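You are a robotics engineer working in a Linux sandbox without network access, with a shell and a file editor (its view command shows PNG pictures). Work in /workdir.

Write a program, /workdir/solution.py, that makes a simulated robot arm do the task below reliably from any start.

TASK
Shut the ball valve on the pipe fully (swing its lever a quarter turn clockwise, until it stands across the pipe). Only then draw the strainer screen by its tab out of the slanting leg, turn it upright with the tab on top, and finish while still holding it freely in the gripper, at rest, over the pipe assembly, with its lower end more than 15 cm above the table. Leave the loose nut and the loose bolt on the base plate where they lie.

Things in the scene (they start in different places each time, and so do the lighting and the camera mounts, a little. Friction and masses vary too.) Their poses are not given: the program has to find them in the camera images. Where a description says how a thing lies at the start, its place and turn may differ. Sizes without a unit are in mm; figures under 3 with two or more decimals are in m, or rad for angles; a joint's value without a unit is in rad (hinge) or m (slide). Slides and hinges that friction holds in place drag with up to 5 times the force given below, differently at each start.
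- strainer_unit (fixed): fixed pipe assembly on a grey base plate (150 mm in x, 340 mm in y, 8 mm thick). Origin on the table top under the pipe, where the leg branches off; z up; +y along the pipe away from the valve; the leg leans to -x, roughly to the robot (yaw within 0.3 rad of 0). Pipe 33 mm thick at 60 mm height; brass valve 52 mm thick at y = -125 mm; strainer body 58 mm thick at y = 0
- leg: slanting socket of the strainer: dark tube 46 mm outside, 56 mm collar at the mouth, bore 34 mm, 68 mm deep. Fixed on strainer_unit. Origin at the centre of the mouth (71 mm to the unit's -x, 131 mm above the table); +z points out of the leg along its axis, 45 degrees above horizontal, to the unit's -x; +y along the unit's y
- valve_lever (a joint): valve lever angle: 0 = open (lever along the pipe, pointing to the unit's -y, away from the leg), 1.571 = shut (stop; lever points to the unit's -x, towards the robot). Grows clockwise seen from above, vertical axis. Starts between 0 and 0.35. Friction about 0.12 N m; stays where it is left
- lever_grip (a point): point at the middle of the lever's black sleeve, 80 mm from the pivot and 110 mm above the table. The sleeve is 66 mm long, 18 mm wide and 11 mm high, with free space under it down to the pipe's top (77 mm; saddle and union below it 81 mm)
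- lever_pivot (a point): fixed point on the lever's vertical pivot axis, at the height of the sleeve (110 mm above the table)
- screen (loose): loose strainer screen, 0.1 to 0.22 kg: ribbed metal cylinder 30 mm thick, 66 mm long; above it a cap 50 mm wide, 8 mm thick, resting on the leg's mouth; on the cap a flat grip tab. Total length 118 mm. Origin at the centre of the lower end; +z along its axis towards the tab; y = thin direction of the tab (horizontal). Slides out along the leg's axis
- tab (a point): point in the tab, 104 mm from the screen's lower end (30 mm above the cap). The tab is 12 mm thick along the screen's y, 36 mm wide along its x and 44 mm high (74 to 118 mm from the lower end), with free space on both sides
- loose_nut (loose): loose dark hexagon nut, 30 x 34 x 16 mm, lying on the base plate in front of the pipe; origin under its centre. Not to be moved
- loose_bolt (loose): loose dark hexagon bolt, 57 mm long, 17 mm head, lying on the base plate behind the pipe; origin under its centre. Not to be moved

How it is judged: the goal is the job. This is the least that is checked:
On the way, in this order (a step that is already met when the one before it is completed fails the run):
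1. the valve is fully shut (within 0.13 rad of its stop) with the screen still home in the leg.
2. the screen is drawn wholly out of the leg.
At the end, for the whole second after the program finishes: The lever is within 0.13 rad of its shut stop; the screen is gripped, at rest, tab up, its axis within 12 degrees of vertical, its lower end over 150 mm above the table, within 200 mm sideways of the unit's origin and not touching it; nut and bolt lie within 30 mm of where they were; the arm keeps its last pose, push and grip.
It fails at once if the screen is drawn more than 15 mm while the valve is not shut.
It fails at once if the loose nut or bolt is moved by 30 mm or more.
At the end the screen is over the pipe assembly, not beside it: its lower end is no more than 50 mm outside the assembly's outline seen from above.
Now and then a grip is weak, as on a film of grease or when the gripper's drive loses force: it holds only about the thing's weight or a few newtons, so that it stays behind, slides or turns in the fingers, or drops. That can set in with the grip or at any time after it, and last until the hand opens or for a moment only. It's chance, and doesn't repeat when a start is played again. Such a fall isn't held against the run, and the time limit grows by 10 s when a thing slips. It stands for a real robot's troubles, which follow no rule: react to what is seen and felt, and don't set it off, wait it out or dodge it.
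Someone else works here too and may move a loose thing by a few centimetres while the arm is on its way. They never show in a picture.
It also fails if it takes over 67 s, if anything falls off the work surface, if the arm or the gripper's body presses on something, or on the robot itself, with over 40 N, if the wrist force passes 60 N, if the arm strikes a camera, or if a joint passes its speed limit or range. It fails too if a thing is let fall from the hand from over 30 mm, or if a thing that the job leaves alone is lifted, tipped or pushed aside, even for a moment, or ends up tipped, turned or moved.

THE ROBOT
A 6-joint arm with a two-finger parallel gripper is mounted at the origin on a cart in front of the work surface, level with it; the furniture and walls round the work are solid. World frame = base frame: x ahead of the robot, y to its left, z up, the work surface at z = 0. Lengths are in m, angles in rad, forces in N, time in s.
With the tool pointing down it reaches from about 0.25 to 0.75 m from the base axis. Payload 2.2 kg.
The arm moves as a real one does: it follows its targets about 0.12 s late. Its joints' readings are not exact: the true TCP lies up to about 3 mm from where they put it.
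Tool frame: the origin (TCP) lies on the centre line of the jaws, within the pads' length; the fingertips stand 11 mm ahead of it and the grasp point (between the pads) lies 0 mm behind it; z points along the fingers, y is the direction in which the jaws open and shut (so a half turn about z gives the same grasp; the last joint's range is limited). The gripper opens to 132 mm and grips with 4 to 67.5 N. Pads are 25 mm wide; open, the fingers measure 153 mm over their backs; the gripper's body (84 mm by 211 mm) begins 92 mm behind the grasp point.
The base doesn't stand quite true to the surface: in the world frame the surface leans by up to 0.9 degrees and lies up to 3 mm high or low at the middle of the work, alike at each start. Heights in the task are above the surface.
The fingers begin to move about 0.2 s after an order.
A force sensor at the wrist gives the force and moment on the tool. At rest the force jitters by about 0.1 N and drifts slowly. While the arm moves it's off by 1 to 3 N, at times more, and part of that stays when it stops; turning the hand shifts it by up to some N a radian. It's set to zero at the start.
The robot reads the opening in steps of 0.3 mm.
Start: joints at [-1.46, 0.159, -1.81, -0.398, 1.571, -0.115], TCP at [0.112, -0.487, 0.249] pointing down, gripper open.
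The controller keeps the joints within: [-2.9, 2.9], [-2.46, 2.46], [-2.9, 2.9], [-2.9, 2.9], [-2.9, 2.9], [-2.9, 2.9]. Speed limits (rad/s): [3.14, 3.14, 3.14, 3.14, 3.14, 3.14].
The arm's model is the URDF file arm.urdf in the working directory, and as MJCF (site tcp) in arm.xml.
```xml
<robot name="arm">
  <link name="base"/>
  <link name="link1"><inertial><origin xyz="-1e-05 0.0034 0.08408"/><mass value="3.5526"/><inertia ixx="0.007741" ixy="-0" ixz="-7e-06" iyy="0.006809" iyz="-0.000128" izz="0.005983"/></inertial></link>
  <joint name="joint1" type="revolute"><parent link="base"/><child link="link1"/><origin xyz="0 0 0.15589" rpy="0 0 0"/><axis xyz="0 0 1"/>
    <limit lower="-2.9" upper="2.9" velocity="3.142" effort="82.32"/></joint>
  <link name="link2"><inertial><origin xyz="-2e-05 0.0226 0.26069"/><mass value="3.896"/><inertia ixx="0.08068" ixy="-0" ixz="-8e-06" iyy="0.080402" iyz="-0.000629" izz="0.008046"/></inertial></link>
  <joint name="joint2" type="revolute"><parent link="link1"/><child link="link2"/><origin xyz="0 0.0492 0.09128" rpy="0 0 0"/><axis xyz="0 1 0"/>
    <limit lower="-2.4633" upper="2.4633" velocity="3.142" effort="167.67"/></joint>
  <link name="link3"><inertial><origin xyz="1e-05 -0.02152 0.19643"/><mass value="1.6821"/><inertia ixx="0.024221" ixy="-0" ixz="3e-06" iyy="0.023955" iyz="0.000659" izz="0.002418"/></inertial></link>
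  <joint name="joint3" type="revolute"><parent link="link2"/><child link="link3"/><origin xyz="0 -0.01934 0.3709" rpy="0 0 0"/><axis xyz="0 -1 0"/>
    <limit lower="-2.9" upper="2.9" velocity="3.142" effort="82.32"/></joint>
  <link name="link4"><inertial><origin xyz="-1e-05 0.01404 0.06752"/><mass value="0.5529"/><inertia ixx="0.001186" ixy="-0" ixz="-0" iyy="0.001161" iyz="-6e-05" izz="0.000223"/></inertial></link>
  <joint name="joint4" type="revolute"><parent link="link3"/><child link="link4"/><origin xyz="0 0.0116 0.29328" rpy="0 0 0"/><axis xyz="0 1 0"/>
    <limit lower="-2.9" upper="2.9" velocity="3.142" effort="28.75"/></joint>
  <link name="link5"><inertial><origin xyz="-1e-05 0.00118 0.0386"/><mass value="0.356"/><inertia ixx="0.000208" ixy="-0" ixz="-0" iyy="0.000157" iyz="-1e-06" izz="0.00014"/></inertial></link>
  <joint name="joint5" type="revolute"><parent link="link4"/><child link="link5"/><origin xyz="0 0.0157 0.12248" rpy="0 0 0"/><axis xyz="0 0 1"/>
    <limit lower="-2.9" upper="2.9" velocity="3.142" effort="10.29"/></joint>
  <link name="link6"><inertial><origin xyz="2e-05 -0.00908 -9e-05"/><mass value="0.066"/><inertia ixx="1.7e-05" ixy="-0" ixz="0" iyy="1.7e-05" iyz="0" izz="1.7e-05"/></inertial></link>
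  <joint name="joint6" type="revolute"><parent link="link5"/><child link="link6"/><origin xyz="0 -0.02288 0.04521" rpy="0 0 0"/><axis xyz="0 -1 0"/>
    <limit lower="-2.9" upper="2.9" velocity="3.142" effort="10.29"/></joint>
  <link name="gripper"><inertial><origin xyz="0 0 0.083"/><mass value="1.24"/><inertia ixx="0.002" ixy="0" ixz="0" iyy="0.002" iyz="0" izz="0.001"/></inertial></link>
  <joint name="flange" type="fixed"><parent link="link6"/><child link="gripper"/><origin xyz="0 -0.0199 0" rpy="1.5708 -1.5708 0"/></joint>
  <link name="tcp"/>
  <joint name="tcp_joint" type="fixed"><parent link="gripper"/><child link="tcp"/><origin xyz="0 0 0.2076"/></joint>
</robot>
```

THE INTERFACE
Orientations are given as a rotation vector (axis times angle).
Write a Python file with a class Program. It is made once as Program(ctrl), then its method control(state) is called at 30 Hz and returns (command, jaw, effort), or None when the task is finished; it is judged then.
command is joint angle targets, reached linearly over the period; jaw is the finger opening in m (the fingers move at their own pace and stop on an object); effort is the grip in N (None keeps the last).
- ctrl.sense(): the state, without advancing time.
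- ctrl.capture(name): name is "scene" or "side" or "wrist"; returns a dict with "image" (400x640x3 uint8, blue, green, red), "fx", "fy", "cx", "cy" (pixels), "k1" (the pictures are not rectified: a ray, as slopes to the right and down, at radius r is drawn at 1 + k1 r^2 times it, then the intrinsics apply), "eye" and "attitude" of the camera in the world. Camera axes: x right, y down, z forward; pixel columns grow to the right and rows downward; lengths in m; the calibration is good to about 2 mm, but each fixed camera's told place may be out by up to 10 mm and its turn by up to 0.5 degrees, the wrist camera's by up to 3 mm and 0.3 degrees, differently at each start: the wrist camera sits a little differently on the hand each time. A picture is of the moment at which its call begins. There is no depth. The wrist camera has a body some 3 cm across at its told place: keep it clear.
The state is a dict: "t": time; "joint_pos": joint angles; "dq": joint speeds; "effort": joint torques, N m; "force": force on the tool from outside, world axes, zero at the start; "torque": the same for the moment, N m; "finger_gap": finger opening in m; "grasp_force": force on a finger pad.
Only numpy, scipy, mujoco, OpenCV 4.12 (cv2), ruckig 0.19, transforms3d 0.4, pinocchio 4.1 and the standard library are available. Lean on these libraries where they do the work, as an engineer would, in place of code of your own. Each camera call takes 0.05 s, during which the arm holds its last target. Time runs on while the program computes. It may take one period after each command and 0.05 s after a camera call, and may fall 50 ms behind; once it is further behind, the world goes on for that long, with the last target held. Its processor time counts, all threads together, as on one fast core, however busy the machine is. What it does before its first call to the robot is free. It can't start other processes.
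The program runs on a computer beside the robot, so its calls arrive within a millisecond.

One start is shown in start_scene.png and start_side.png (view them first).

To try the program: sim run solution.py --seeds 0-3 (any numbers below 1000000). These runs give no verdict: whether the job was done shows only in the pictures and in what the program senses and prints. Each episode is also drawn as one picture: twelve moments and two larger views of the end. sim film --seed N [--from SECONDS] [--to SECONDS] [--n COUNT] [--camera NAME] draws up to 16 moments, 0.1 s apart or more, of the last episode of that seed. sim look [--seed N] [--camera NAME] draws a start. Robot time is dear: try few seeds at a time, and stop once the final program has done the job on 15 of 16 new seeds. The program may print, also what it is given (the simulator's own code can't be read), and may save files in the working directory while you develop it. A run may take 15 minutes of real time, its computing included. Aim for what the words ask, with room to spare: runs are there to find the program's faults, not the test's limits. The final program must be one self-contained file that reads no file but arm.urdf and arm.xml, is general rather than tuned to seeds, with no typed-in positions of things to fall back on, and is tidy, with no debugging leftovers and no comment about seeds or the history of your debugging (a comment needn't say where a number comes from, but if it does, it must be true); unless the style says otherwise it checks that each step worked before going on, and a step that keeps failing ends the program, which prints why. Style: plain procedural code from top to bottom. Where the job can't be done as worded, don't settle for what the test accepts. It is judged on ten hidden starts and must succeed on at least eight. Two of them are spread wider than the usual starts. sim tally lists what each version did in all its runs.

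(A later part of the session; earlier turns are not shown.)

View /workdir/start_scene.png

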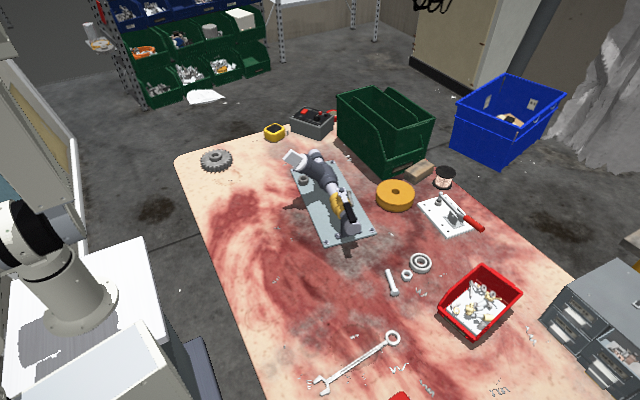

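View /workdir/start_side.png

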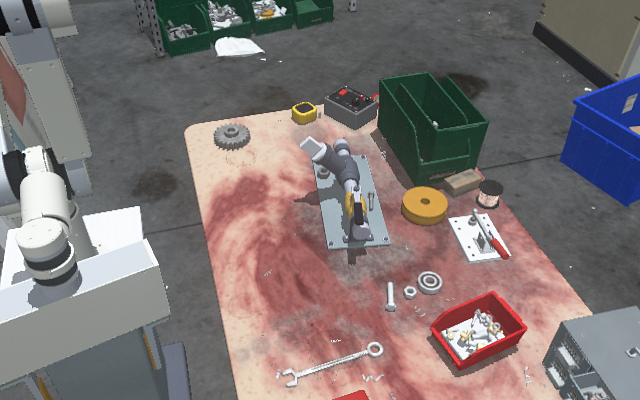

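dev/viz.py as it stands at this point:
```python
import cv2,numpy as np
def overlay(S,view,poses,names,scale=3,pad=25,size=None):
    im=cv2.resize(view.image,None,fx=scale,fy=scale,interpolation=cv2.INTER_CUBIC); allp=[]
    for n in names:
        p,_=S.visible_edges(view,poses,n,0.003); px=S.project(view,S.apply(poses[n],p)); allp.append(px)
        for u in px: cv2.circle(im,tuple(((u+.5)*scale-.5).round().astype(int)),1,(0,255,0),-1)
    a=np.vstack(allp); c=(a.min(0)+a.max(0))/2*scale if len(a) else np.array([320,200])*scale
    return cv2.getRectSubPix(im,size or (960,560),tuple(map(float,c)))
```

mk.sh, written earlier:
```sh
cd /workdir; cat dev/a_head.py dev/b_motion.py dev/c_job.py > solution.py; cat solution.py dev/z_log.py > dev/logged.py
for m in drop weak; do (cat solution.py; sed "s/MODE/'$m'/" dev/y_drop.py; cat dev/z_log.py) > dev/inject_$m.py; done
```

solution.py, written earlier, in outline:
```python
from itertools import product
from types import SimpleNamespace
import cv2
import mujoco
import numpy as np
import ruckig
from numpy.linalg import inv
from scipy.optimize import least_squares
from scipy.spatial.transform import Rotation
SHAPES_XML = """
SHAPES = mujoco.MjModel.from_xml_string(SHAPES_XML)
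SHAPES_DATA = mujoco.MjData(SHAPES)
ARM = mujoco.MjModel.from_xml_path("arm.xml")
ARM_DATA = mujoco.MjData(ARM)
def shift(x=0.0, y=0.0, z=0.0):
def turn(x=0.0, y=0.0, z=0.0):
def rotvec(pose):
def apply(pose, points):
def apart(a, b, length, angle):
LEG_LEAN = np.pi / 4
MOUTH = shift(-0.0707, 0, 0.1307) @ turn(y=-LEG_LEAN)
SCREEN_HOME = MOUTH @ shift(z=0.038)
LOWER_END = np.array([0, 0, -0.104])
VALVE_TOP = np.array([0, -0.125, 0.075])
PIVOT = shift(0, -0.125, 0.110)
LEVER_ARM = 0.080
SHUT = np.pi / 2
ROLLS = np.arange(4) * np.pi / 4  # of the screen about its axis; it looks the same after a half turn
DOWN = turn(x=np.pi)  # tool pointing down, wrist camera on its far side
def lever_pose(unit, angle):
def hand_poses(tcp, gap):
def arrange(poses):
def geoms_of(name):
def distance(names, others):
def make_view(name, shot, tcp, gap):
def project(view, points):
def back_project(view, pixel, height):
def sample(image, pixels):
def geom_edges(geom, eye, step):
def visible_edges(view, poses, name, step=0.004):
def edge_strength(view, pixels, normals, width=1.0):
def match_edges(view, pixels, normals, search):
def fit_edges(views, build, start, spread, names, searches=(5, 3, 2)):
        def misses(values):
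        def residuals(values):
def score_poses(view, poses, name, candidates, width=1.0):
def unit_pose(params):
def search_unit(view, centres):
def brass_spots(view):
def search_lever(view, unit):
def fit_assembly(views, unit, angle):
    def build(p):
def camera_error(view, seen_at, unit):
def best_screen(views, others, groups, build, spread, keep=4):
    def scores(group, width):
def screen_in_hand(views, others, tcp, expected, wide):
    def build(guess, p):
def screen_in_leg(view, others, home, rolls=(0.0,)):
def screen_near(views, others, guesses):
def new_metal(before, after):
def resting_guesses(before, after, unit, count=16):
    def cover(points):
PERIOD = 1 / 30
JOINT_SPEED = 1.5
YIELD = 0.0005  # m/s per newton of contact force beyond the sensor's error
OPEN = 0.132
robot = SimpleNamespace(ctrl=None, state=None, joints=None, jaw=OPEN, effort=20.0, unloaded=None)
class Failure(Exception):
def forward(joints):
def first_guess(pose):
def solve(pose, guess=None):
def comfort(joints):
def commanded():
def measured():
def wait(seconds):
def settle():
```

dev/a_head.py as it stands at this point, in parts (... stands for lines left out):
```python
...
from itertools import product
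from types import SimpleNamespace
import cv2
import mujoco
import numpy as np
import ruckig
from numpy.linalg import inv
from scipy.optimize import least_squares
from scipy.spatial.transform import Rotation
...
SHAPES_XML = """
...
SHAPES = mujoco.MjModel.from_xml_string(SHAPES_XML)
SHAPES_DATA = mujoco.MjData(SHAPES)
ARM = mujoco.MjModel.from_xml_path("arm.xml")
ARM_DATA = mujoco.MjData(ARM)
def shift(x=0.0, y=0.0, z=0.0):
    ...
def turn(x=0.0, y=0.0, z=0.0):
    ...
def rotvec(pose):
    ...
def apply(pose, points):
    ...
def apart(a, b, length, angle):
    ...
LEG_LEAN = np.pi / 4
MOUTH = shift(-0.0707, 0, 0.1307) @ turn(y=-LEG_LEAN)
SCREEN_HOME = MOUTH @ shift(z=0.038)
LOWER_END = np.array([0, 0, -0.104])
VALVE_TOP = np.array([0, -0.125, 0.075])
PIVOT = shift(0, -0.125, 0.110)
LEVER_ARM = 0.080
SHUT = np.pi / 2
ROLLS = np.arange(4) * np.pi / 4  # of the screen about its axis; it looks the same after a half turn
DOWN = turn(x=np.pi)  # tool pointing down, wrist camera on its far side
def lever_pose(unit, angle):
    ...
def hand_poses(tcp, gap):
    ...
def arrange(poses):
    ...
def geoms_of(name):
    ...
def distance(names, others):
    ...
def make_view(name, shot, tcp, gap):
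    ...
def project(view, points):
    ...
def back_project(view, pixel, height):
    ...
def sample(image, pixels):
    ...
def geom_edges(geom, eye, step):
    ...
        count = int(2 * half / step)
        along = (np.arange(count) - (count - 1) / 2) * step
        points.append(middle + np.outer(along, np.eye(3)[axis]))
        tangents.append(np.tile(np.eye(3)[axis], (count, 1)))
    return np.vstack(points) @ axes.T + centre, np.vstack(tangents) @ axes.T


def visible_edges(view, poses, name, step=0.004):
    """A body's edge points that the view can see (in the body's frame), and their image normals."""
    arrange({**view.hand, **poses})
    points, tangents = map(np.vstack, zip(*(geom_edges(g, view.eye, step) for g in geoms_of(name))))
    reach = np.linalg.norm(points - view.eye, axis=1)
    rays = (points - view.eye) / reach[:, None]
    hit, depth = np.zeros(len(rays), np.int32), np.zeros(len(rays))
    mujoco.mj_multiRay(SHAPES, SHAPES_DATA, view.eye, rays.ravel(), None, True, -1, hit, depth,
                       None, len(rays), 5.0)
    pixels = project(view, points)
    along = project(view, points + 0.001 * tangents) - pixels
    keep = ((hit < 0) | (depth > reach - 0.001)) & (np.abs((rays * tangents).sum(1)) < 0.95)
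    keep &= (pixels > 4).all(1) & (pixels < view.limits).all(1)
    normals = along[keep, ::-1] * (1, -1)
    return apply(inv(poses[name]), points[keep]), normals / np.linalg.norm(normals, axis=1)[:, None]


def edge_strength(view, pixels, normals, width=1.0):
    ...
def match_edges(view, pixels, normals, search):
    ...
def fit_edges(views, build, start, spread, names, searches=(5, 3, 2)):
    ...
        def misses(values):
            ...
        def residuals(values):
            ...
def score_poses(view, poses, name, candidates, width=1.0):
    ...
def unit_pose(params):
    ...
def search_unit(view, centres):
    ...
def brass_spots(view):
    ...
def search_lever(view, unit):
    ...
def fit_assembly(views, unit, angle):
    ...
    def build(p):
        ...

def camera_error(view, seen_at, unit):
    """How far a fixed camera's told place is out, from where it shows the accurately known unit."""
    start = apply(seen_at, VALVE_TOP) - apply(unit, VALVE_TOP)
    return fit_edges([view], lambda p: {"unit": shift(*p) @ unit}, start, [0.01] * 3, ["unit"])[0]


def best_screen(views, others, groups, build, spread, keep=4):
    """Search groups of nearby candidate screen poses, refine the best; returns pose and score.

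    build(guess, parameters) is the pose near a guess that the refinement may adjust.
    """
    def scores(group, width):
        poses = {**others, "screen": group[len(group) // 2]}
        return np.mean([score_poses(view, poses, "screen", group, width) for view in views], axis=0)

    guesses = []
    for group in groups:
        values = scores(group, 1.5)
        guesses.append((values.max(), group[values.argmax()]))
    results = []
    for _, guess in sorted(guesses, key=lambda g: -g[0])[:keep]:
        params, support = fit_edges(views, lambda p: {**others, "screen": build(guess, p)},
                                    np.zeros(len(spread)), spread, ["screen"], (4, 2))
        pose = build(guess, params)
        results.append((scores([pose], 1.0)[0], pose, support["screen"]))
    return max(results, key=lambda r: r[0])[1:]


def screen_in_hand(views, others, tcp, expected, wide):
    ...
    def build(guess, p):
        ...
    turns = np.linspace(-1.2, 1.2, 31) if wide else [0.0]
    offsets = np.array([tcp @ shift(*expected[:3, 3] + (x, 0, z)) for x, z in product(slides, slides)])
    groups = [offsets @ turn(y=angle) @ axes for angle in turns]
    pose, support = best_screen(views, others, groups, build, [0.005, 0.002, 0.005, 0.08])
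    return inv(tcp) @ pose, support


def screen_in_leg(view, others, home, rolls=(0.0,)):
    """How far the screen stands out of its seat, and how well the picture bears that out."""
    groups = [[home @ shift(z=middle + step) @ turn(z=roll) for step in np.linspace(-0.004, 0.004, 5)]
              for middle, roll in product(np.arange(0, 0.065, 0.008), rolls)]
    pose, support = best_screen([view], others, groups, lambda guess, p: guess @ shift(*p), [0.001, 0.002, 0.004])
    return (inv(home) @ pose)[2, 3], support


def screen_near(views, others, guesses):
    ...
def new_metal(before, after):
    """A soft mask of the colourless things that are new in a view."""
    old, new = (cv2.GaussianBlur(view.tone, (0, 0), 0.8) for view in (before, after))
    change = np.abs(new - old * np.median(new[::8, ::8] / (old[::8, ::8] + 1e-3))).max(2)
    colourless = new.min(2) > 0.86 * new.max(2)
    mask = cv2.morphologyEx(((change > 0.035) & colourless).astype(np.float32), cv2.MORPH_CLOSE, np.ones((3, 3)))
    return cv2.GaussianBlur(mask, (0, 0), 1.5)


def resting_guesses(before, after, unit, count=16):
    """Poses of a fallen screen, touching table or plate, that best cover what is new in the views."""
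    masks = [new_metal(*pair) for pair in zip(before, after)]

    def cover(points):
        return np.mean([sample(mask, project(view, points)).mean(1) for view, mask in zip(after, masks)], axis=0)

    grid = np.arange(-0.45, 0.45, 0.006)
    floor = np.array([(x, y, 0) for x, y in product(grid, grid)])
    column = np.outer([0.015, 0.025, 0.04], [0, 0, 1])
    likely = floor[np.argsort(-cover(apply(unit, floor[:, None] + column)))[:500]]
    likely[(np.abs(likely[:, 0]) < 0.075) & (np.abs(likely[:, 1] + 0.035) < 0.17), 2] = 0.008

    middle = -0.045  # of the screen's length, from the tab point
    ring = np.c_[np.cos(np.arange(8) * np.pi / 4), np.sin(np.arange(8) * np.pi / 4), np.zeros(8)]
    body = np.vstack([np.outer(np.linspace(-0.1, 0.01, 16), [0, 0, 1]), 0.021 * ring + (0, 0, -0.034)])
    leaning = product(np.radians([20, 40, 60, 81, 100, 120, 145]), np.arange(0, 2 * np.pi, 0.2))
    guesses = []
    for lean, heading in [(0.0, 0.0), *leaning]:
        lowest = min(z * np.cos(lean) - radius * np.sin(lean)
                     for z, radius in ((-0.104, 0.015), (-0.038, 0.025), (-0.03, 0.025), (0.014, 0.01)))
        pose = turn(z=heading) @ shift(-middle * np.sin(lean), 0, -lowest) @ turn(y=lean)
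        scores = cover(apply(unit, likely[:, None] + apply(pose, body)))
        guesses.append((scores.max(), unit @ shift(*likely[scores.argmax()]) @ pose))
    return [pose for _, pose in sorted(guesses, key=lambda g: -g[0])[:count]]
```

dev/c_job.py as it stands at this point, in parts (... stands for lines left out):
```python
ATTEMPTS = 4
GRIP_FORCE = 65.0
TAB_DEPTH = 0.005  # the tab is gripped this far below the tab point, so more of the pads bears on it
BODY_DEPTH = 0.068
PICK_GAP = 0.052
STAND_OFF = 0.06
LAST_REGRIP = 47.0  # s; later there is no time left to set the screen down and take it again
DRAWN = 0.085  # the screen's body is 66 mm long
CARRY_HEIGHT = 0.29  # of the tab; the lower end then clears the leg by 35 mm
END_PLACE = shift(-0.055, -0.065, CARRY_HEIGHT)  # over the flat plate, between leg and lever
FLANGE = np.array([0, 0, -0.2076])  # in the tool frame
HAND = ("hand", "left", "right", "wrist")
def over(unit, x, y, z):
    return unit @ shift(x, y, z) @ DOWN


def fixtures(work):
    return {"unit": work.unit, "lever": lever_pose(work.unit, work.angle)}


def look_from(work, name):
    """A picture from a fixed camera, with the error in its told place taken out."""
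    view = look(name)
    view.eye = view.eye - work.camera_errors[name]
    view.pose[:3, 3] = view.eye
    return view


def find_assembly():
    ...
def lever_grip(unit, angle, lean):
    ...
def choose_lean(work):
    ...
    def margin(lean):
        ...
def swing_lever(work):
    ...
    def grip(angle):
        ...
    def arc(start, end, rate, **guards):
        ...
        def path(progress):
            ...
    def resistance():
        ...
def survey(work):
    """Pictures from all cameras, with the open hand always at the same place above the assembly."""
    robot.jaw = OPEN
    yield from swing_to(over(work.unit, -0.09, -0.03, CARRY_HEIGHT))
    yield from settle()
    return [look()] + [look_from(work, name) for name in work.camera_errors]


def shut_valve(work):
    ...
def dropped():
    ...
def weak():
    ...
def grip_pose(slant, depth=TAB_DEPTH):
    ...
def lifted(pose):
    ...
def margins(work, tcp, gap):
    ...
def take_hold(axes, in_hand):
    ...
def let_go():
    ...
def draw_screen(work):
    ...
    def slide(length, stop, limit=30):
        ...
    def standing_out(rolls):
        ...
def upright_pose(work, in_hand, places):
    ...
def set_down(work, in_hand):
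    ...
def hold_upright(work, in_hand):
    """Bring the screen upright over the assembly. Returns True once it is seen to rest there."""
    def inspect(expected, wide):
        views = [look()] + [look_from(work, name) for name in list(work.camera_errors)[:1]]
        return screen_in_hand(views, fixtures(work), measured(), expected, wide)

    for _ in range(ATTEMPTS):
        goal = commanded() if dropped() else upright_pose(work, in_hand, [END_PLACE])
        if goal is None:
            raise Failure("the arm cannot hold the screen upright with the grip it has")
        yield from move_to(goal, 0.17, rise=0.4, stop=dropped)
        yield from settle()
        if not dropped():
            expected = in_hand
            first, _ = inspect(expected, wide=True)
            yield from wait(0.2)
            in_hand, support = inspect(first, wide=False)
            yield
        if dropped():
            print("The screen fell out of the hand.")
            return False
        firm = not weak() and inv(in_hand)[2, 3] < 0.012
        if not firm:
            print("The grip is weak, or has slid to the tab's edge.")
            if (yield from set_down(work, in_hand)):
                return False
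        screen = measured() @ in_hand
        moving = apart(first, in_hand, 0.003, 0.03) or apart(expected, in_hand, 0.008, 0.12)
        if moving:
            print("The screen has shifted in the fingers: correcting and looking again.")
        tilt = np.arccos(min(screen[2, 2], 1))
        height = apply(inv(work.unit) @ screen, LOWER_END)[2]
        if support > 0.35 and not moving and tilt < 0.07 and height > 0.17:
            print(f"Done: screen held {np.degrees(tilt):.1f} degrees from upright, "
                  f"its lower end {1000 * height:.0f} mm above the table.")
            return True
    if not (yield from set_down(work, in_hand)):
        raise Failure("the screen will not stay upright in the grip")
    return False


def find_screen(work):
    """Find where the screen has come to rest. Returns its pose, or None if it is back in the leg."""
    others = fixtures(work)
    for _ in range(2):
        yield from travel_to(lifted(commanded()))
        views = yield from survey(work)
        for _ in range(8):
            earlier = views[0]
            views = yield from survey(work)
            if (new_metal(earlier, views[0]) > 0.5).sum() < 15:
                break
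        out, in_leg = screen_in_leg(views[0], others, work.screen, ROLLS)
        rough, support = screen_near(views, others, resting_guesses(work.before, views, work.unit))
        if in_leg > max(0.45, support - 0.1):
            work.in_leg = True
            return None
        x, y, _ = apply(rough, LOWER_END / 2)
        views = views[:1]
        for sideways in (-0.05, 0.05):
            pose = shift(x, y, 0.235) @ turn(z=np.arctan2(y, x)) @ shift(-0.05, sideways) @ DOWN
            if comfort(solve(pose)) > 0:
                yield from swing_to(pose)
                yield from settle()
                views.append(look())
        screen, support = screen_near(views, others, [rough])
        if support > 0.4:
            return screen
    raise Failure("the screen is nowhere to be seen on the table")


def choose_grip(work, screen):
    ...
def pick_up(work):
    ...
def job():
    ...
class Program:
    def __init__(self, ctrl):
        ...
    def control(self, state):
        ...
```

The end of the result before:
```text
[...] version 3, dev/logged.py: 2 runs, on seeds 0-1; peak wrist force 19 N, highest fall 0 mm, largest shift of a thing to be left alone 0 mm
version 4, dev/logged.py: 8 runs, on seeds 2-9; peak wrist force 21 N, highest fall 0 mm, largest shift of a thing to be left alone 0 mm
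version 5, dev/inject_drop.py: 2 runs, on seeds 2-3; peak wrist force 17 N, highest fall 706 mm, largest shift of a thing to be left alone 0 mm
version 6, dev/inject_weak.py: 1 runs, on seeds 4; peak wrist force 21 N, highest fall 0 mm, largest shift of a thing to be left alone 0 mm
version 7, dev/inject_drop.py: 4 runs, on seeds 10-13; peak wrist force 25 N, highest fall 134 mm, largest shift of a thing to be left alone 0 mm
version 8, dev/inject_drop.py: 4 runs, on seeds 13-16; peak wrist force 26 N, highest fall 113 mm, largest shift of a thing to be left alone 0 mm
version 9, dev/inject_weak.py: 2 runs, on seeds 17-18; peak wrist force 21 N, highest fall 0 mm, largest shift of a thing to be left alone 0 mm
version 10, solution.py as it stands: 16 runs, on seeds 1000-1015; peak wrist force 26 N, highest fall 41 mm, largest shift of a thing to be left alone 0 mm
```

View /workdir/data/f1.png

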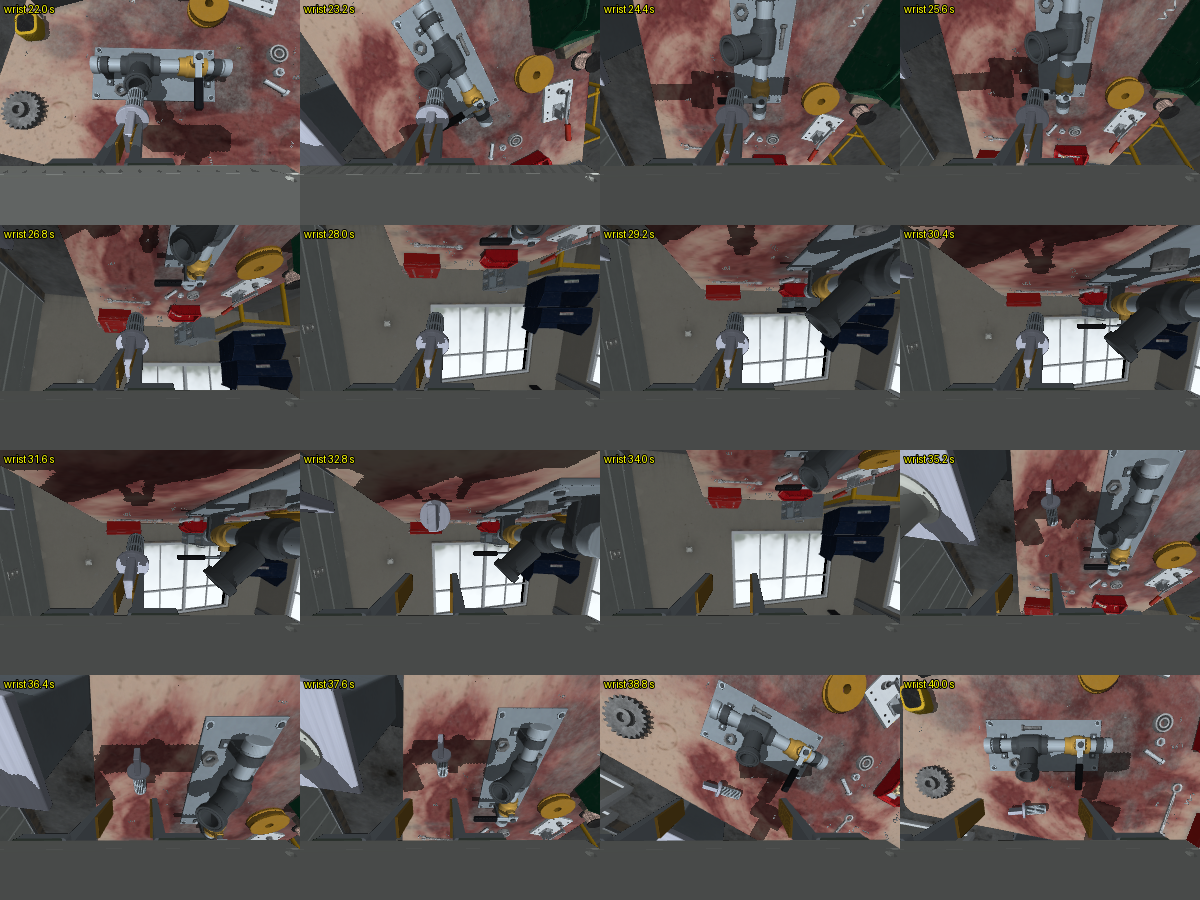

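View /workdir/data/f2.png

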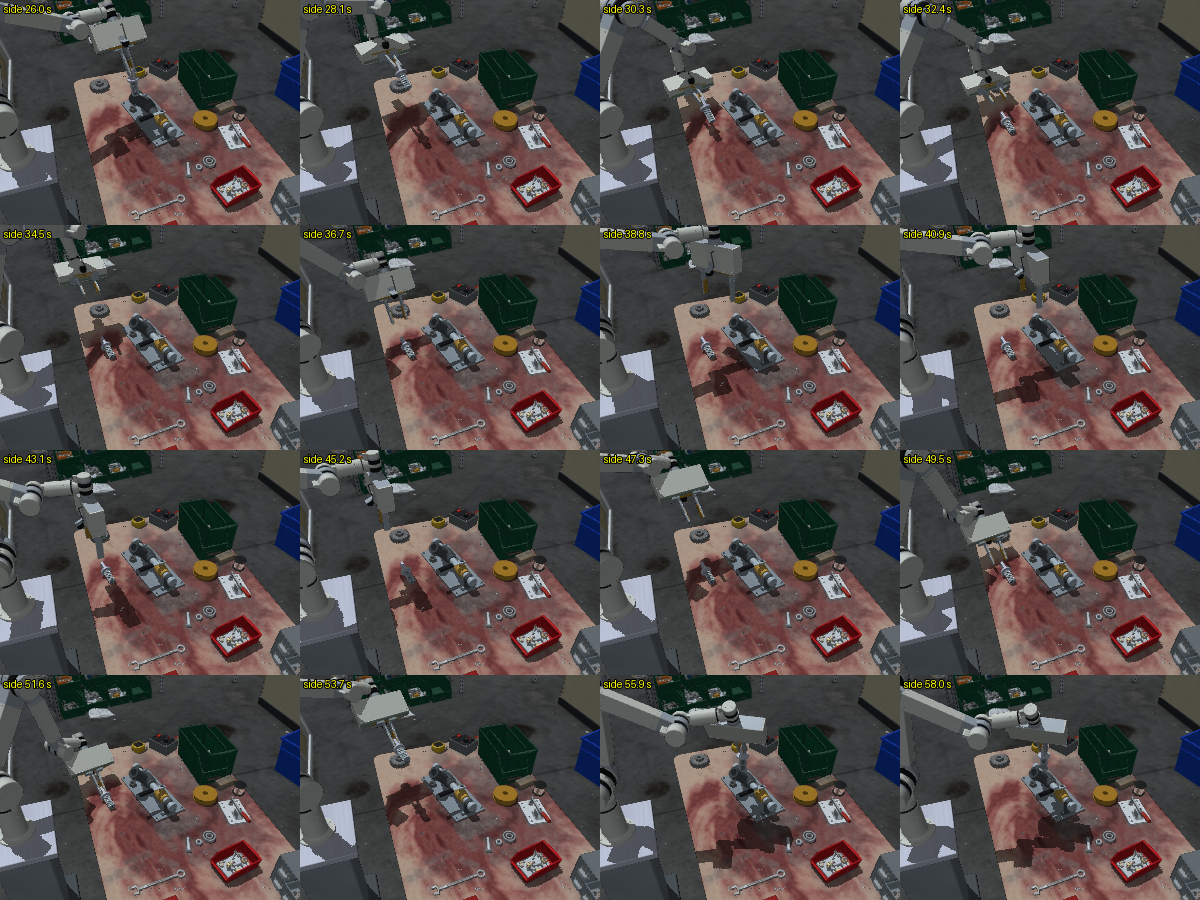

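```bash
cd /workdir; mv data/run_* data/old; cat >> dev/z_log.py <<'E'
_sih = screen_in_hand
def screen_in_hand(views, others, tcp, expected, wide):
    r = _sih(views, others, tcp, expected, wide)
    _LOG.setdefault("inhand", []).append(dict(t=robot.state["t"], others=others, tcp=tcp, expected=expected, wide=wide, result=r, gap=robot.state["finger_gap"],
        views=[{k: getattr(v, k) for k in ("image", "fx", "fy", "cx", "cy", "k1", "eye", "attitude")} for v in list(views) + [look_from(_W[0], n) for n in list(_W[0].camera_errors)[len(views) - 1:]]]))
    d = inv(expected) @ r[0]; print("inhand", robot.state["t"], wide, d[:3, 3], rotvec(d), r[1], robot.state["grasp_force"])
    return r
_W = []
_fa = find_assembly
def find_assembly():
    w = yield from _fa(); _W.append(w); return w
def set_down(work, in_hand):
    raise Failure("logging stop")
E
sh dev/mk.sh; sim run dev/logged.py --seeds 1012,1008,1015 || for s in 1012 1008 1015; do sim run dev/logged.py --seeds $s; done
```

```text
seed 1012: ran (26.54 s, 1.89 s of it while the program computed)
  peaks (forces smoothed over 0.04 s; joint_speed as a share of its limit): {'wrist_N': 14.52, 'joint_speed': 0.48}
  printed:
    Valve shut: lever seen at 1.577 rad.
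    inhand 24.4667 True [ 0.023  -0.     -0.0099] [ 0.     -1.1405  0.    ] 0.3511111111111111 64.75329279899597
    inhand 25.0583 False [-0.0005  0.0001 -0.0001] [-0.     -0.0102 -0.    ] 0.37777777777777777 64.75381135940552
    The grip is weak, or has slid to the tab's edge.
    Stopped: logging stop
    data/run_21962122_0.2613.pkl
seed 1008: ran (27.67 s, 1.85 s of it while the program computed)
  peaks (forces smoothed over 0.04 s; joint_speed as a share of its limit): {'wrist_N': 16.81, 'joint_speed': 0.48}
  printed:
    Valve shut: lever seen at 1.574 rad.
    inhand 24.3083 True [-0.003   0.0013 -0.0011] [ 0.     -0.0538 -0.    ] 0.652 64.97344136238098
    inhand 24.85 False [ 0.0008  0.0001 -0.0003] [-0.     0.038 -0.   ] 0.6388888888888888 64.97325539588928
    The screen has shifted in the fingers: correcting and looking again.
    inhand 25.6333 True [ 0.0002 -0.      0.0001] [ 0.      0.0028 -0.    ] 0.611764705882353 64.97316598892212
    inhand 26.1833 False [ 0.      0.     -0.0002] [-0.      0.0012 -0.    ] 0.615686274509804 64.97323751449585
    Done: screen held 0.7 degrees from upright, its lower end 186 mm above the table.
    data/run_21966237_0.2828.pkl
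seed 1015: ran (28.47 s, 2.22 s of it while the program computed)
  peaks (forces smoothed over 0.04 s; joint_speed as a share of its limit): {'wrist_N': 18.41, 'joint_speed': 0.48}
  printed:
    Valve shut: lever seen at 1.568 rad.
    inhand 24.8917 True [ 0.0051 -0.0018  0.0032] [ 0.     -0.0263  0.    ] 0.48616600790513836 64.90293860435486
    inhand 25.4917 False [ 0.0007 -0.0002 -0.0011] [-0.      0.0477 -0.    ] 0.5317460317460317 64.90276336669922
    The screen has shifted in the fingers: correcting and looking again.
    inhand 26.375 True [-0.0047  0.0005 -0.0017] [ 0.     -0.0397  0.    ] 0.5372549019607843 64.90284562110901
    inhand 26.9833 False [0.0001 0.0001 0.    ] [0.     0.0038 0.    ] 0.48221343873517786 64.90253448486328
    Done: screen held 1.9 degrees from upright, its lower end 184 mm above the table.
    data/run_21966792_0.2677.pkl
seed 1008 drawn, picture: /workdir/pics/film_47_1008.png
seed 1012 drawn, picture: /workdir/pics/film_47_1012.png
seed 1015 drawn, picture: /workdir/pics/film_47_1015.png
3 run
```

```bash
cd /workdir; cat > dev/t7.py <<'E'
import sys,pickle,glob,time; sys.path[:0]=['dev','.']
import solution as S, numpy as np, cv2
from viz import overlay
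rows=[]
for f in sorted(glob.glob('data/run_*')):
    h=pickle.load(open(f,'rb'))['inhand'][0]
    V=[S.make_view(n,v,h['tcp'],h['gap']) for n,v in zip(('wrist','side','scene'),h['views'])]; ims=[]
    for p in (h['expected'],h['result'][0]):
        P={**h['others'],'screen':h['tcp']@p}
        print([round(float(S.score_poses(v,P,'screen',[P['screen']])[0]),2) for v in V])
        ims+=[overlay(S,v,P,['screen'],scale=3 if k==0 else 5,size=(320,440)) for k,v in enumerate(V)]
    rows.append(np.hstack(ims))
cv2.imwrite('data/v.png',np.vstack(rows))
E
python3 dev/t7.py
```

View /workdir/data/v.png

```text
[0.15, 0.27, 0.32]
[0.18, 0.39, 0.3]
[0.28, 0.5, 0.5]
[0.32, 0.52, 0.46]
[0.2, 0.38, 0.4]
[0.24, 0.42, 0.42]
```

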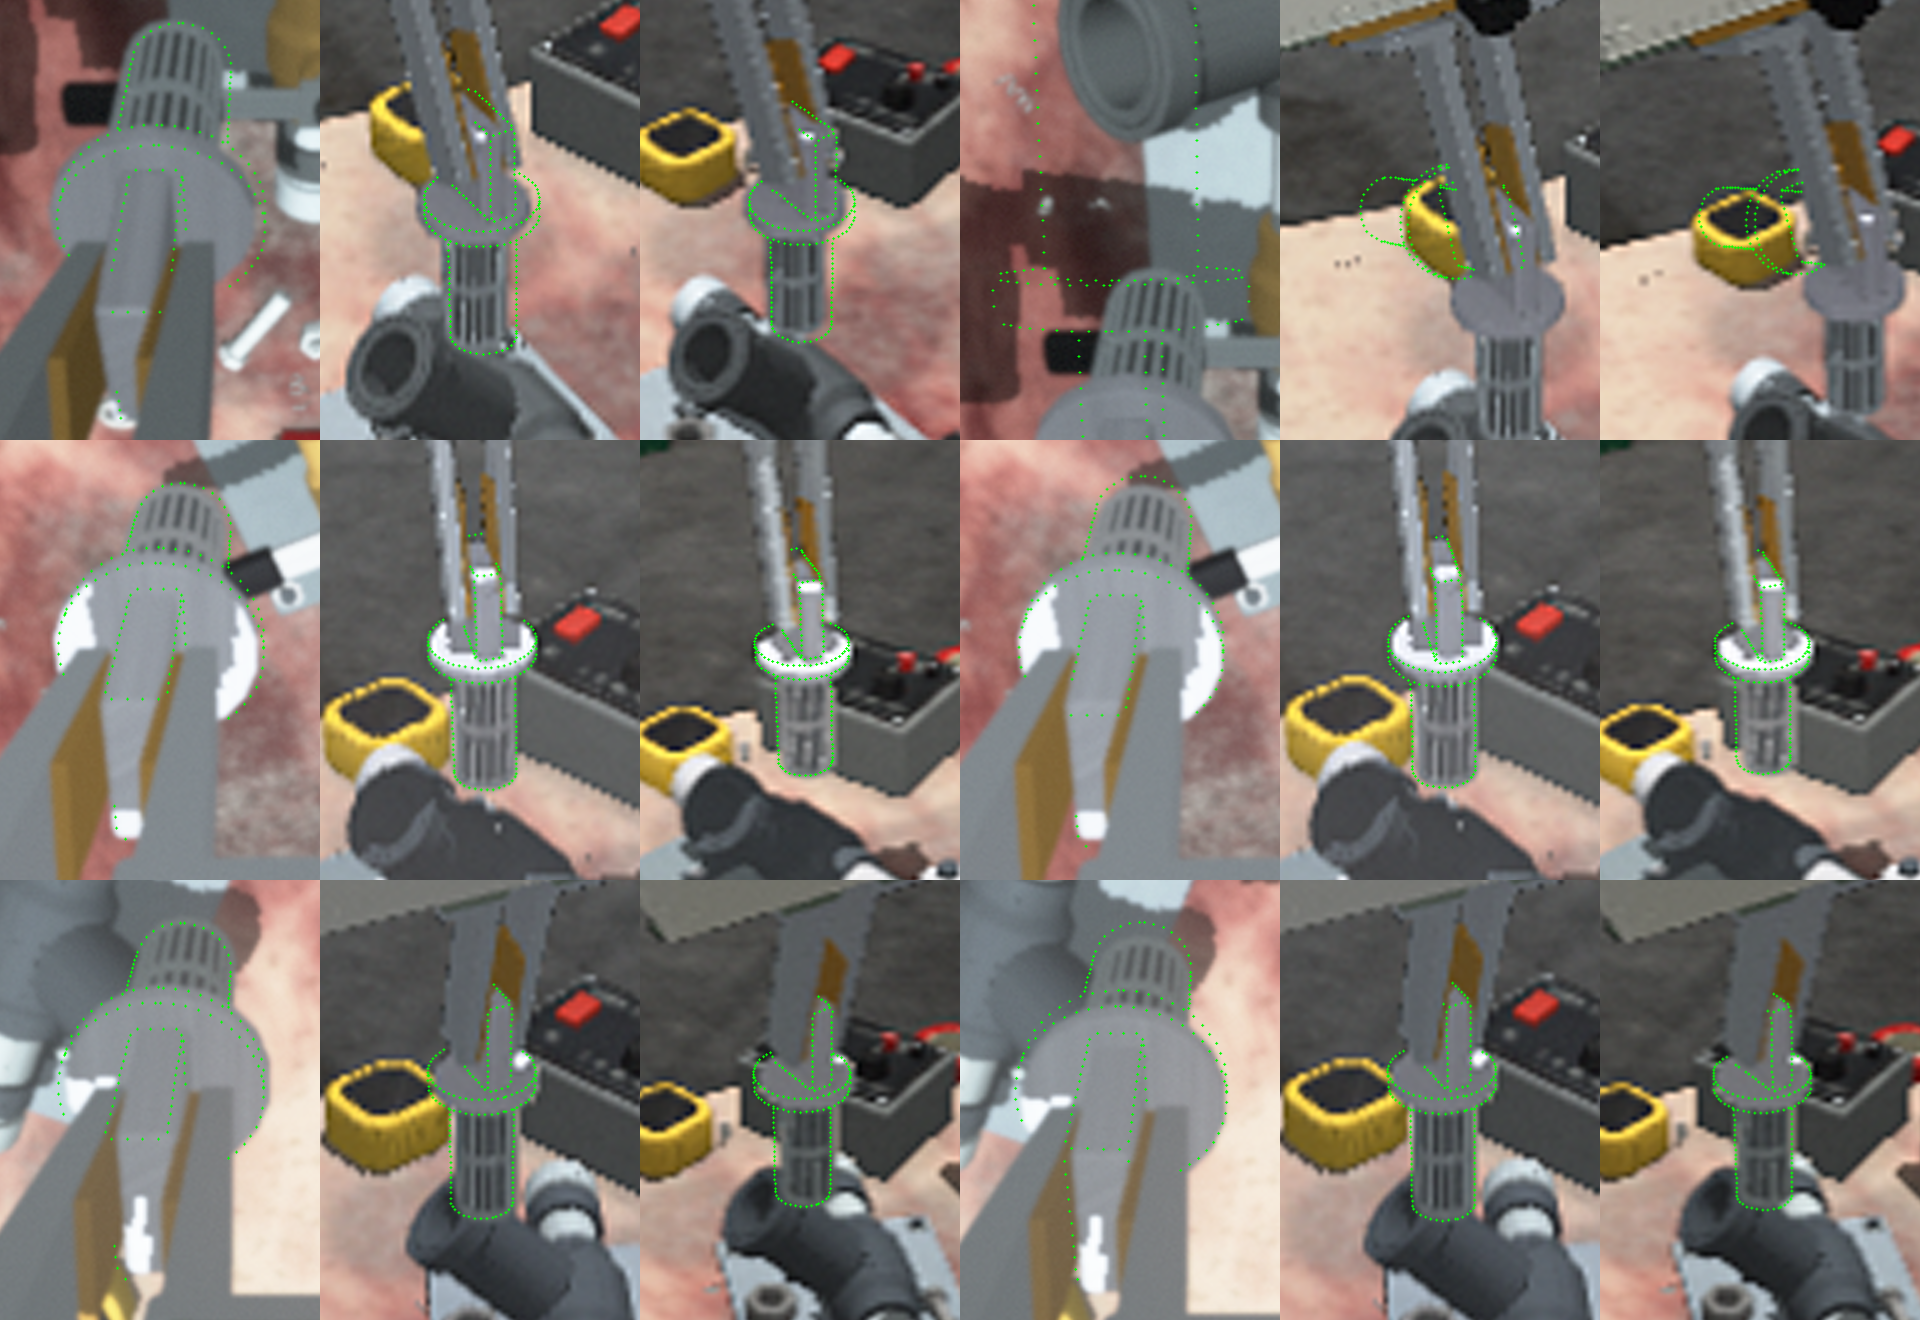

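```bash
cd /workdir; python3 - <<'E'
s=open('dev/a_head.py').read()
def rep(a,b):
    global s
    assert a in s,a
    s=s.replace(a,b)
rep('''def visible_edges(view, poses, name, step=0.004):
    """A body's edge points that the view can see (in the body's frame), and their image normals."""
    arrange({**view.hand, **poses})
    points, tangents = map(np.vstack, zip(*(geom_edges(g, view.eye, step) for g in geoms_of(name))))
''','''def visible(view, points, tangents):
    """Of points on lines of the arranged bodies, those the view can see, and the lines' image normals."""
''')
rep('''    return apply(inv(poses[name]), points[keep]), normals / np.linalg.norm(normals, axis=1)[:, None]
''','''    return points[keep], normals / np.linalg.norm(normals, axis=1)[:, None]


def visible_edges(view, poses, name, step=0.004):
    """A body's edge points that the view can see (in the body's frame), and their image normals."""
    arrange({**view.hand, **poses})
    points, normals = visible(view, *map(np.vstack, zip(*(geom_edges(g, view.eye, step) for g in geoms_of(name)))))
    return apply(inv(poses[name]), points), normals
''')
a=s.index("def best_screen"); b=s.index("def screen_in_leg")
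s=s[:a]+'''def ribbing(view, poses):
    """How much (0 to 1) the place of the screen's body looks grey and striped along its axis."""
    screen = poses["screen"]
    x, y, _ = apply(inv(screen), view.eye)
    angles = np.arctan2(y, x) + np.linspace(-0.6, 0.6, 9)
    surface = np.array([(0.015 * np.cos(a), 0.015 * np.sin(a), z)
                        for a, z in product(angles, np.linspace(-0.097, -0.045, 8))])
    arrange({**view.hand, **poses})
    points, normals = visible(view, apply(screen, surface), np.tile(screen[:3, 2], (len(surface), 1)))
    if len(points) == 0:
        return 0.0
    pixels = project(view, points)[:, None]
    across, along = (edge_strength(view, pixels, n, 0.75)[:, 0] for n in (normals, normals[:, ::-1] * (1, -1)))
    return ((across - along) * colourless(sample(view.tone, pixels)[:, 0])).sum() / (len(points) + 10)


def colourless(tone):
    return tone.min(-1) > 0.86 * tone.max(-1)


def best_screen(views, others, groups, build, spread, keep=4, favourite=None):
    """Search groups of nearby candidate screen poses and refine the best. Returns pose and edge support.

    build(guess, parameters) is the pose near a guess that the refinement may adjust. A favourite
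    guess is always refined too, and wins unless another matches clearly better.
    """
    def scores(group, width):
        poses = {**others, "screen": group[len(group) // 2]}
        return np.mean([score_poses(view, poses, "screen", group, width) for view in views], axis=0)

    guesses = []
    for group in groups:
        values = scores(group, 1.5)
        guesses.append((values.max(), group[values.argmax()]))
    shortlist = [(0.0, guess) for _, guess in sorted(guesses, key=lambda g: -g[0])[:keep]]
    if favourite is not None:
        shortlist.append((0.03, favourite))
    results = []
    for bonus, guess in shortlist:
        params, support = fit_edges(views, lambda p: {**others, "screen": build(guess, p)},
                                    np.zeros(len(spread)), spread, ["screen"], (5, 3, 2))
        pose = build(guess, params)
        ribs = np.mean([ribbing(view, {**others, "screen": pose}) for view in views])
        results.append((scores([pose], 1.0)[0] + ribs + bonus, pose, support["screen"]))
    return max(results, key=lambda r: r[0])[1:]


def screen_in_hand(views, others, tcp, expected):
    """The screen's pose in the tool frame: between the pads it can only slide and turn about y."""
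    axes = inv(shift(*expected[:3, 3])) @ expected

    def build(guess, p):
        return tcp @ shift(*p[:3]) @ inv(tcp) @ guess @ inv(axes) @ turn(y=p[3]) @ axes

    slides, camera_play = np.linspace(-0.022, 0.022, 11), (-0.0022, 0, 0.0022)
    offsets = np.array([tcp @ shift(expected[0, 3] + x, y, expected[2, 3] + z)
                        for x, y, z in product(slides, camera_play, slides)])
    groups = [offsets @ turn(y=angle) @ axes for angle in np.linspace(-1.1, 1.1, 23)]
    pose, support = best_screen(views, others, groups, build, [0.005, 0.002, 0.005, 0.08], 5, tcp @ expected)
    return inv(tcp) @ pose, support


'''+s[b:]
rep('''    colourless = new.min(2) > 0.86 * new.max(2)
    mask = cv2.morphologyEx(((change > 0.035) & colourless).astype(np.float32), cv2.MORPH_CLOSE, np.ones((3, 3)))
''','''    mask = ((change > 0.035) & colourless(new)).astype(np.float32)
    mask = cv2.morphologyEx(mask, cv2.MORPH_CLOSE, np.ones((3, 3)))
''')
rep('''def resting_guesses''','''def stirring(earlier, later):
    """Whether something metal has moved between two pictures taken from the same place."""
    return (new_metal(earlier, later) > 0.5).sum() > 15


def resting_guesses''')
open('dev/a_head.py','w').write(s)

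s=open('dev/c_job.py').read()
rep('''    def inspect(expected, wide):
        views = [look()] + [look_from(work, name) for name in list(work.camera_errors)[:1]]
        return screen_in_hand(views, fixtures(work), measured(), expected, wide)

''','')
rep('''            expected = in_hand
            first, _ = inspect(expected, wide=True)
            yield from wait(0.2)
            in_hand, support = inspect(first, wide=False)
            yield
''','''            expected, views = in_hand, look_all(work)
            in_hand, support = screen_in_hand(views, fixtures(work), measured(), expected)
            yield
            moving = stirring(views[0], look()) or apart(expected, in_hand, 0.01, 0.15)
            yield
''')
rep('''        moving = apart(first, in_hand, 0.003, 0.03) or apart(expected, in_hand, 0.008, 0.12)
''','')
a=s.index("def look_from"); b=s.index("def find_assembly")
s=s[:a]+'''def look_all(work):
    """Pictures from the wrist camera and from the fixed cameras, with the errors in their places taken out."""
    views = [look()]
    for name, error in work.camera_errors.items():
        views.append(look(name))
        views[-1].eye = views[-1].eye - error
        views[-1].pose[:3, 3] = views[-1].eye
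    return views


'''+s[b:]
rep("    return [look()] + [look_from(work, name) for name in work.camera_errors]","    return look_all(work)")
rep("if (new_metal(earlier, views[0]) > 0.5).sum() < 15:","if not stirring(earlier, views[0]):")
open('dev/c_job.py','w').write(s)
s=open('dev/z_log.py').read()
s=s[:s.index("_sih =")]+'''_sih = screen_in_hand
def screen_in_hand(views, others, tcp, expected):
    r = _sih(views, others, tcp, expected)
    d = inv(expected) @ r[0]; print("inhand", robot.state["t"], d[:3, 3], rotvec(d), r[1], robot.state["grasp_force"])
    return r
'''
open('dev/z_log.py','w').write(s)
E
sh dev/mk.sh; cat > dev/t8.py <<'E'
import sys,pickle,glob,time; sys.path[:0]=['dev','.']
import solution as S, numpy as np, cv2
from multiprocessing import Pool
np.set_printoptions(precision=3,suppress=True,linewidth=170)
def case(f):
    L=pickle.load(open(f,'rb')); W=L['views']; mk=lambda l:S.make_view(l['name'],l['shot'],l['tcp'],l['gap'])
    if W[-1]['gap']<.007 or W[-1]['gap']>.04 or W[-1]['tcp'][2,3]<.27 or len(W)<9: return ''
    if 'inhand' in L:
        h=L['inhand'][0]; V=[S.make_view(n,v,h['tcp'],h['gap']) for n,v in zip(('wrist','side','scene'),h['views'])]; O,tcp,ex=h['others'],h['tcp'],h['expected']
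    else:
        V0=[mk(l) for l in W[:4]]; su=S.search_unit(V0[0],S.brass_spots(V0[0]))[0]; u,_=S.search_unit(V0[3],S.brass_spots(V0[0])); r=S.fit_assembly(V0[2:4],u,S.search_lever(V0[3],u))
        side=mk([l for l in W if l['name']=='side'][-1]); side.eye=side.eye-S.camera_error(V0[0],su,r.unit)
        l=[l for l in W if l['name']=='wrist'][-1]; V=[mk(l),side]; tcp=l['tcp']; O=dict(unit=r.unit,lever=S.lever_pose(r.unit,1.57))
        ex=S.inv(tcp)@S.shift(*tcp[:3,3]+[0,0,.005])@S.turn(z=np.arctan2(-tcp[0,1],tcp[1,1])+(np.pi/2 if l['gap']>.022 else 0))
    w=[mk(l) for l in W if l['name']=='wrist'][-2:]; still=(S.new_metal(*w)>.5).sum()
    t=time.process_time(); h,s=S.screen_in_hand(V,O,tcp,ex); t=time.process_time()-t; d=S.inv(ex)@h
    out=f"{f[-20:]} still {still} t {t:.2f} d {np.linalg.norm(d[:3,3])*1e3:.1f}mm {np.linalg.norm(S.rotvec(d)):.3f} sup {s:.2f} ribs {np.array([S.ribbing(v,{**O,'screen':tcp@h}) for v in V])} |"
    for x,z,a in ((0,0,.75),(0,0,-.75),(.005,-.015,.25),(-.01,-.012,-.15),(0,-.014,0),(0,0,.22)):
        e=S.shift(*ex[:3,3]+[x,0,z])@S.turn(y=a)@S.shift(*-ex[:3,3])@ex; g,s=S.screen_in_hand(V,O,tcp,e); d=S.inv(h)@g
        out+=f" {np.linalg.norm(d[:3,3])*1e3:.0f}/{np.linalg.norm(S.rotvec(d)):.2f}"
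    return out
with Pool(4) as p:
    for o in p.map(case,sorted(glob.glob('data/run_*')+glob.glob('data/old/run_*'))):
        if o: print(o)
E
OMP_NUM_THREADS=1 python3 dev/t8.py
```

```text
_20235309_0.2808.pkl still 420 t 0.54 d 7.1mm 0.005 sup 0.70 ribs [0.117 0.1  ] | 0/0.00 0/0.00 0/0.00 0/0.00 0/0.00 0/0.00
_20236112_0.2630.pkl still 256 t 0.54 d 5.8mm 0.012 sup 0.66 ribs [0.109 0.006] | 0/0.00 0/0.00 1/0.01 0/0.00 0/0.00 0/0.00
_20686194_0.2626.pkl still 387 t 0.54 d 4.6mm 0.005 sup 0.49 ribs [0.168 0.012] | 0/0.00 0/0.00 1/0.01 0/0.00 0/0.00 2/0.01
_20689462_0.2696.pkl still 1766 t 0.54 d 3.5mm 0.020 sup 0.75 ribs [0.062 0.148] | 0/0.00 0/0.00 0/0.00 0/0.00 0/0.00 0/0.00
_20700429_0.2895.pkl still 727 t 0.53 d 2.2mm 0.012 sup 0.76 ribs [0.089 0.022] | 0/0.00 0/0.00 0/0.00 0/0.00 0/0.00 1/0.02
_20717269_0.2643.pkl still 1029 t 0.53 d 2.8mm 0.023 sup 0.76 ribs [0.152 0.134] | 1/0.03 1/0.03 1/0.02 1/0.02 1/0.01 0/0.00
_20723743_0.2638.pkl still 1324 t 0.51 d 5.8mm 0.012 sup 0.74 ribs [0.027 0.131] | 0/0.00 0/0.00 0/0.00 0/0.00 1/0.01 0/0.00
_20724022_0.2904.pkl still 583 t 0.53 d 2.7mm 0.001 sup 0.74 ribs [0.079 0.085] | 4/0.13 4/0.13 1/0.01 0/0.00 0/0.01 0/0.01
_20739023_0.2810.pkl still 756 t 0.53 d 4.7mm 0.000 sup 0.55 ribs [0.066 0.085] | 2/0.05 2/0.05 14/0.00 3/0.05 14/0.01 2/0.05
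_20932312_0.2626.pkl still 542 t 0.53 d 1.1mm 0.005 sup 0.56 ribs [0.121 0.246] | 0/0.01 0/0.01 0/0.00 0/0.00 0/0.00 0/0.01
_21063447_0.2696.pkl still 2036 t 0.54 d 2.3mm 0.016 sup 0.79 ribs [0.08  0.195] | 0/0.00 0/0.00 0/0.00 0/0.00 0/0.00 0/0.05
_21166893_0.2773.pkl still 1571 t 0.54 d 1.9mm 0.010 sup 0.72 ribs [0.241 0.05 ] | 0/0.00 0/0.00 0/0.00 1/0.01 0/0.00 2/0.02
_21173196_0.2697.pkl still 2055 t 0.48 d 4.6mm 0.051 sup 0.66 ribs [0.227 0.278] | 1/0.00 1/0.00 0/0.00 0/0.00 0/0.00 0/0.00
_21421798_0.2953.pkl still 390 t 0.56 d 4.7mm 0.075 sup 0.64 ribs [0.327 0.125] | 0/0.00 0/0.00 0/0.00 0/0.00 0/0.00 0/0.00
_21422550_0.2901.pkl still 1199 t 0.33 d 1.3mm 0.024 sup 0.60 ribs [0.267 0.   ] | 2/0.04 2/0.04 2/0.04 6/0.03 1/0.13 2/0.04
_21425691_0.2967.pkl still 2491 t 0.34 d 2.8mm 0.017 sup 0.71 ribs [0.447 0.   ] | 0/0.00 5/0.68 0/0.00 2/0.04 0/0.00 0/0.00
_21429534_0.2953.pkl still 4113 t 0.53 d 3.7mm 0.024 sup 0.56 ribs [0.362 0.159] | 0/0.00 0/0.00 0/0.00 2/0.00 1/0.01 1/0.02
_21483743_0.2706.pkl still 558 t 0.48 d 0.8mm 0.005 sup 0.78 ribs [0.151 0.134] | 0/0.00 0/0.00 0/0.00 0/0.00 0/0.00 0/0.00
_21484374_0.2669.pkl still 61 t 0.45 d 5.3mm 0.078 sup 0.48 ribs [0.206 0.115] | 4/0.07 4/0.07 4/0.08 4/0.08 9/0.03 4/0.07
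_21962122_0.2613.pkl still 157 t 0.78 d 2.6mm 0.011 sup 0.58 ribs [0.046 0.205 0.149] | 0/0.00 0/0.00 1/0.01 0/0.00 0/0.00 1/0.01
_21966237_0.2828.pkl still 11 t 0.75 d 2.8mm 0.014 sup 0.64 ribs [0.141 0.129 0.014] | 1/0.05 1/0.05 0/0.00 0/0.00 0/0.00 0/0.00
_21966792_0.2677.pkl still 8380 t 0.73 d 7.9mm 0.026 sup 0.56 ribs [0.06  0.13  0.054] | 0/0.02 0/0.02 1/0.01 4/0.07 3/0.02 0/0.00
```

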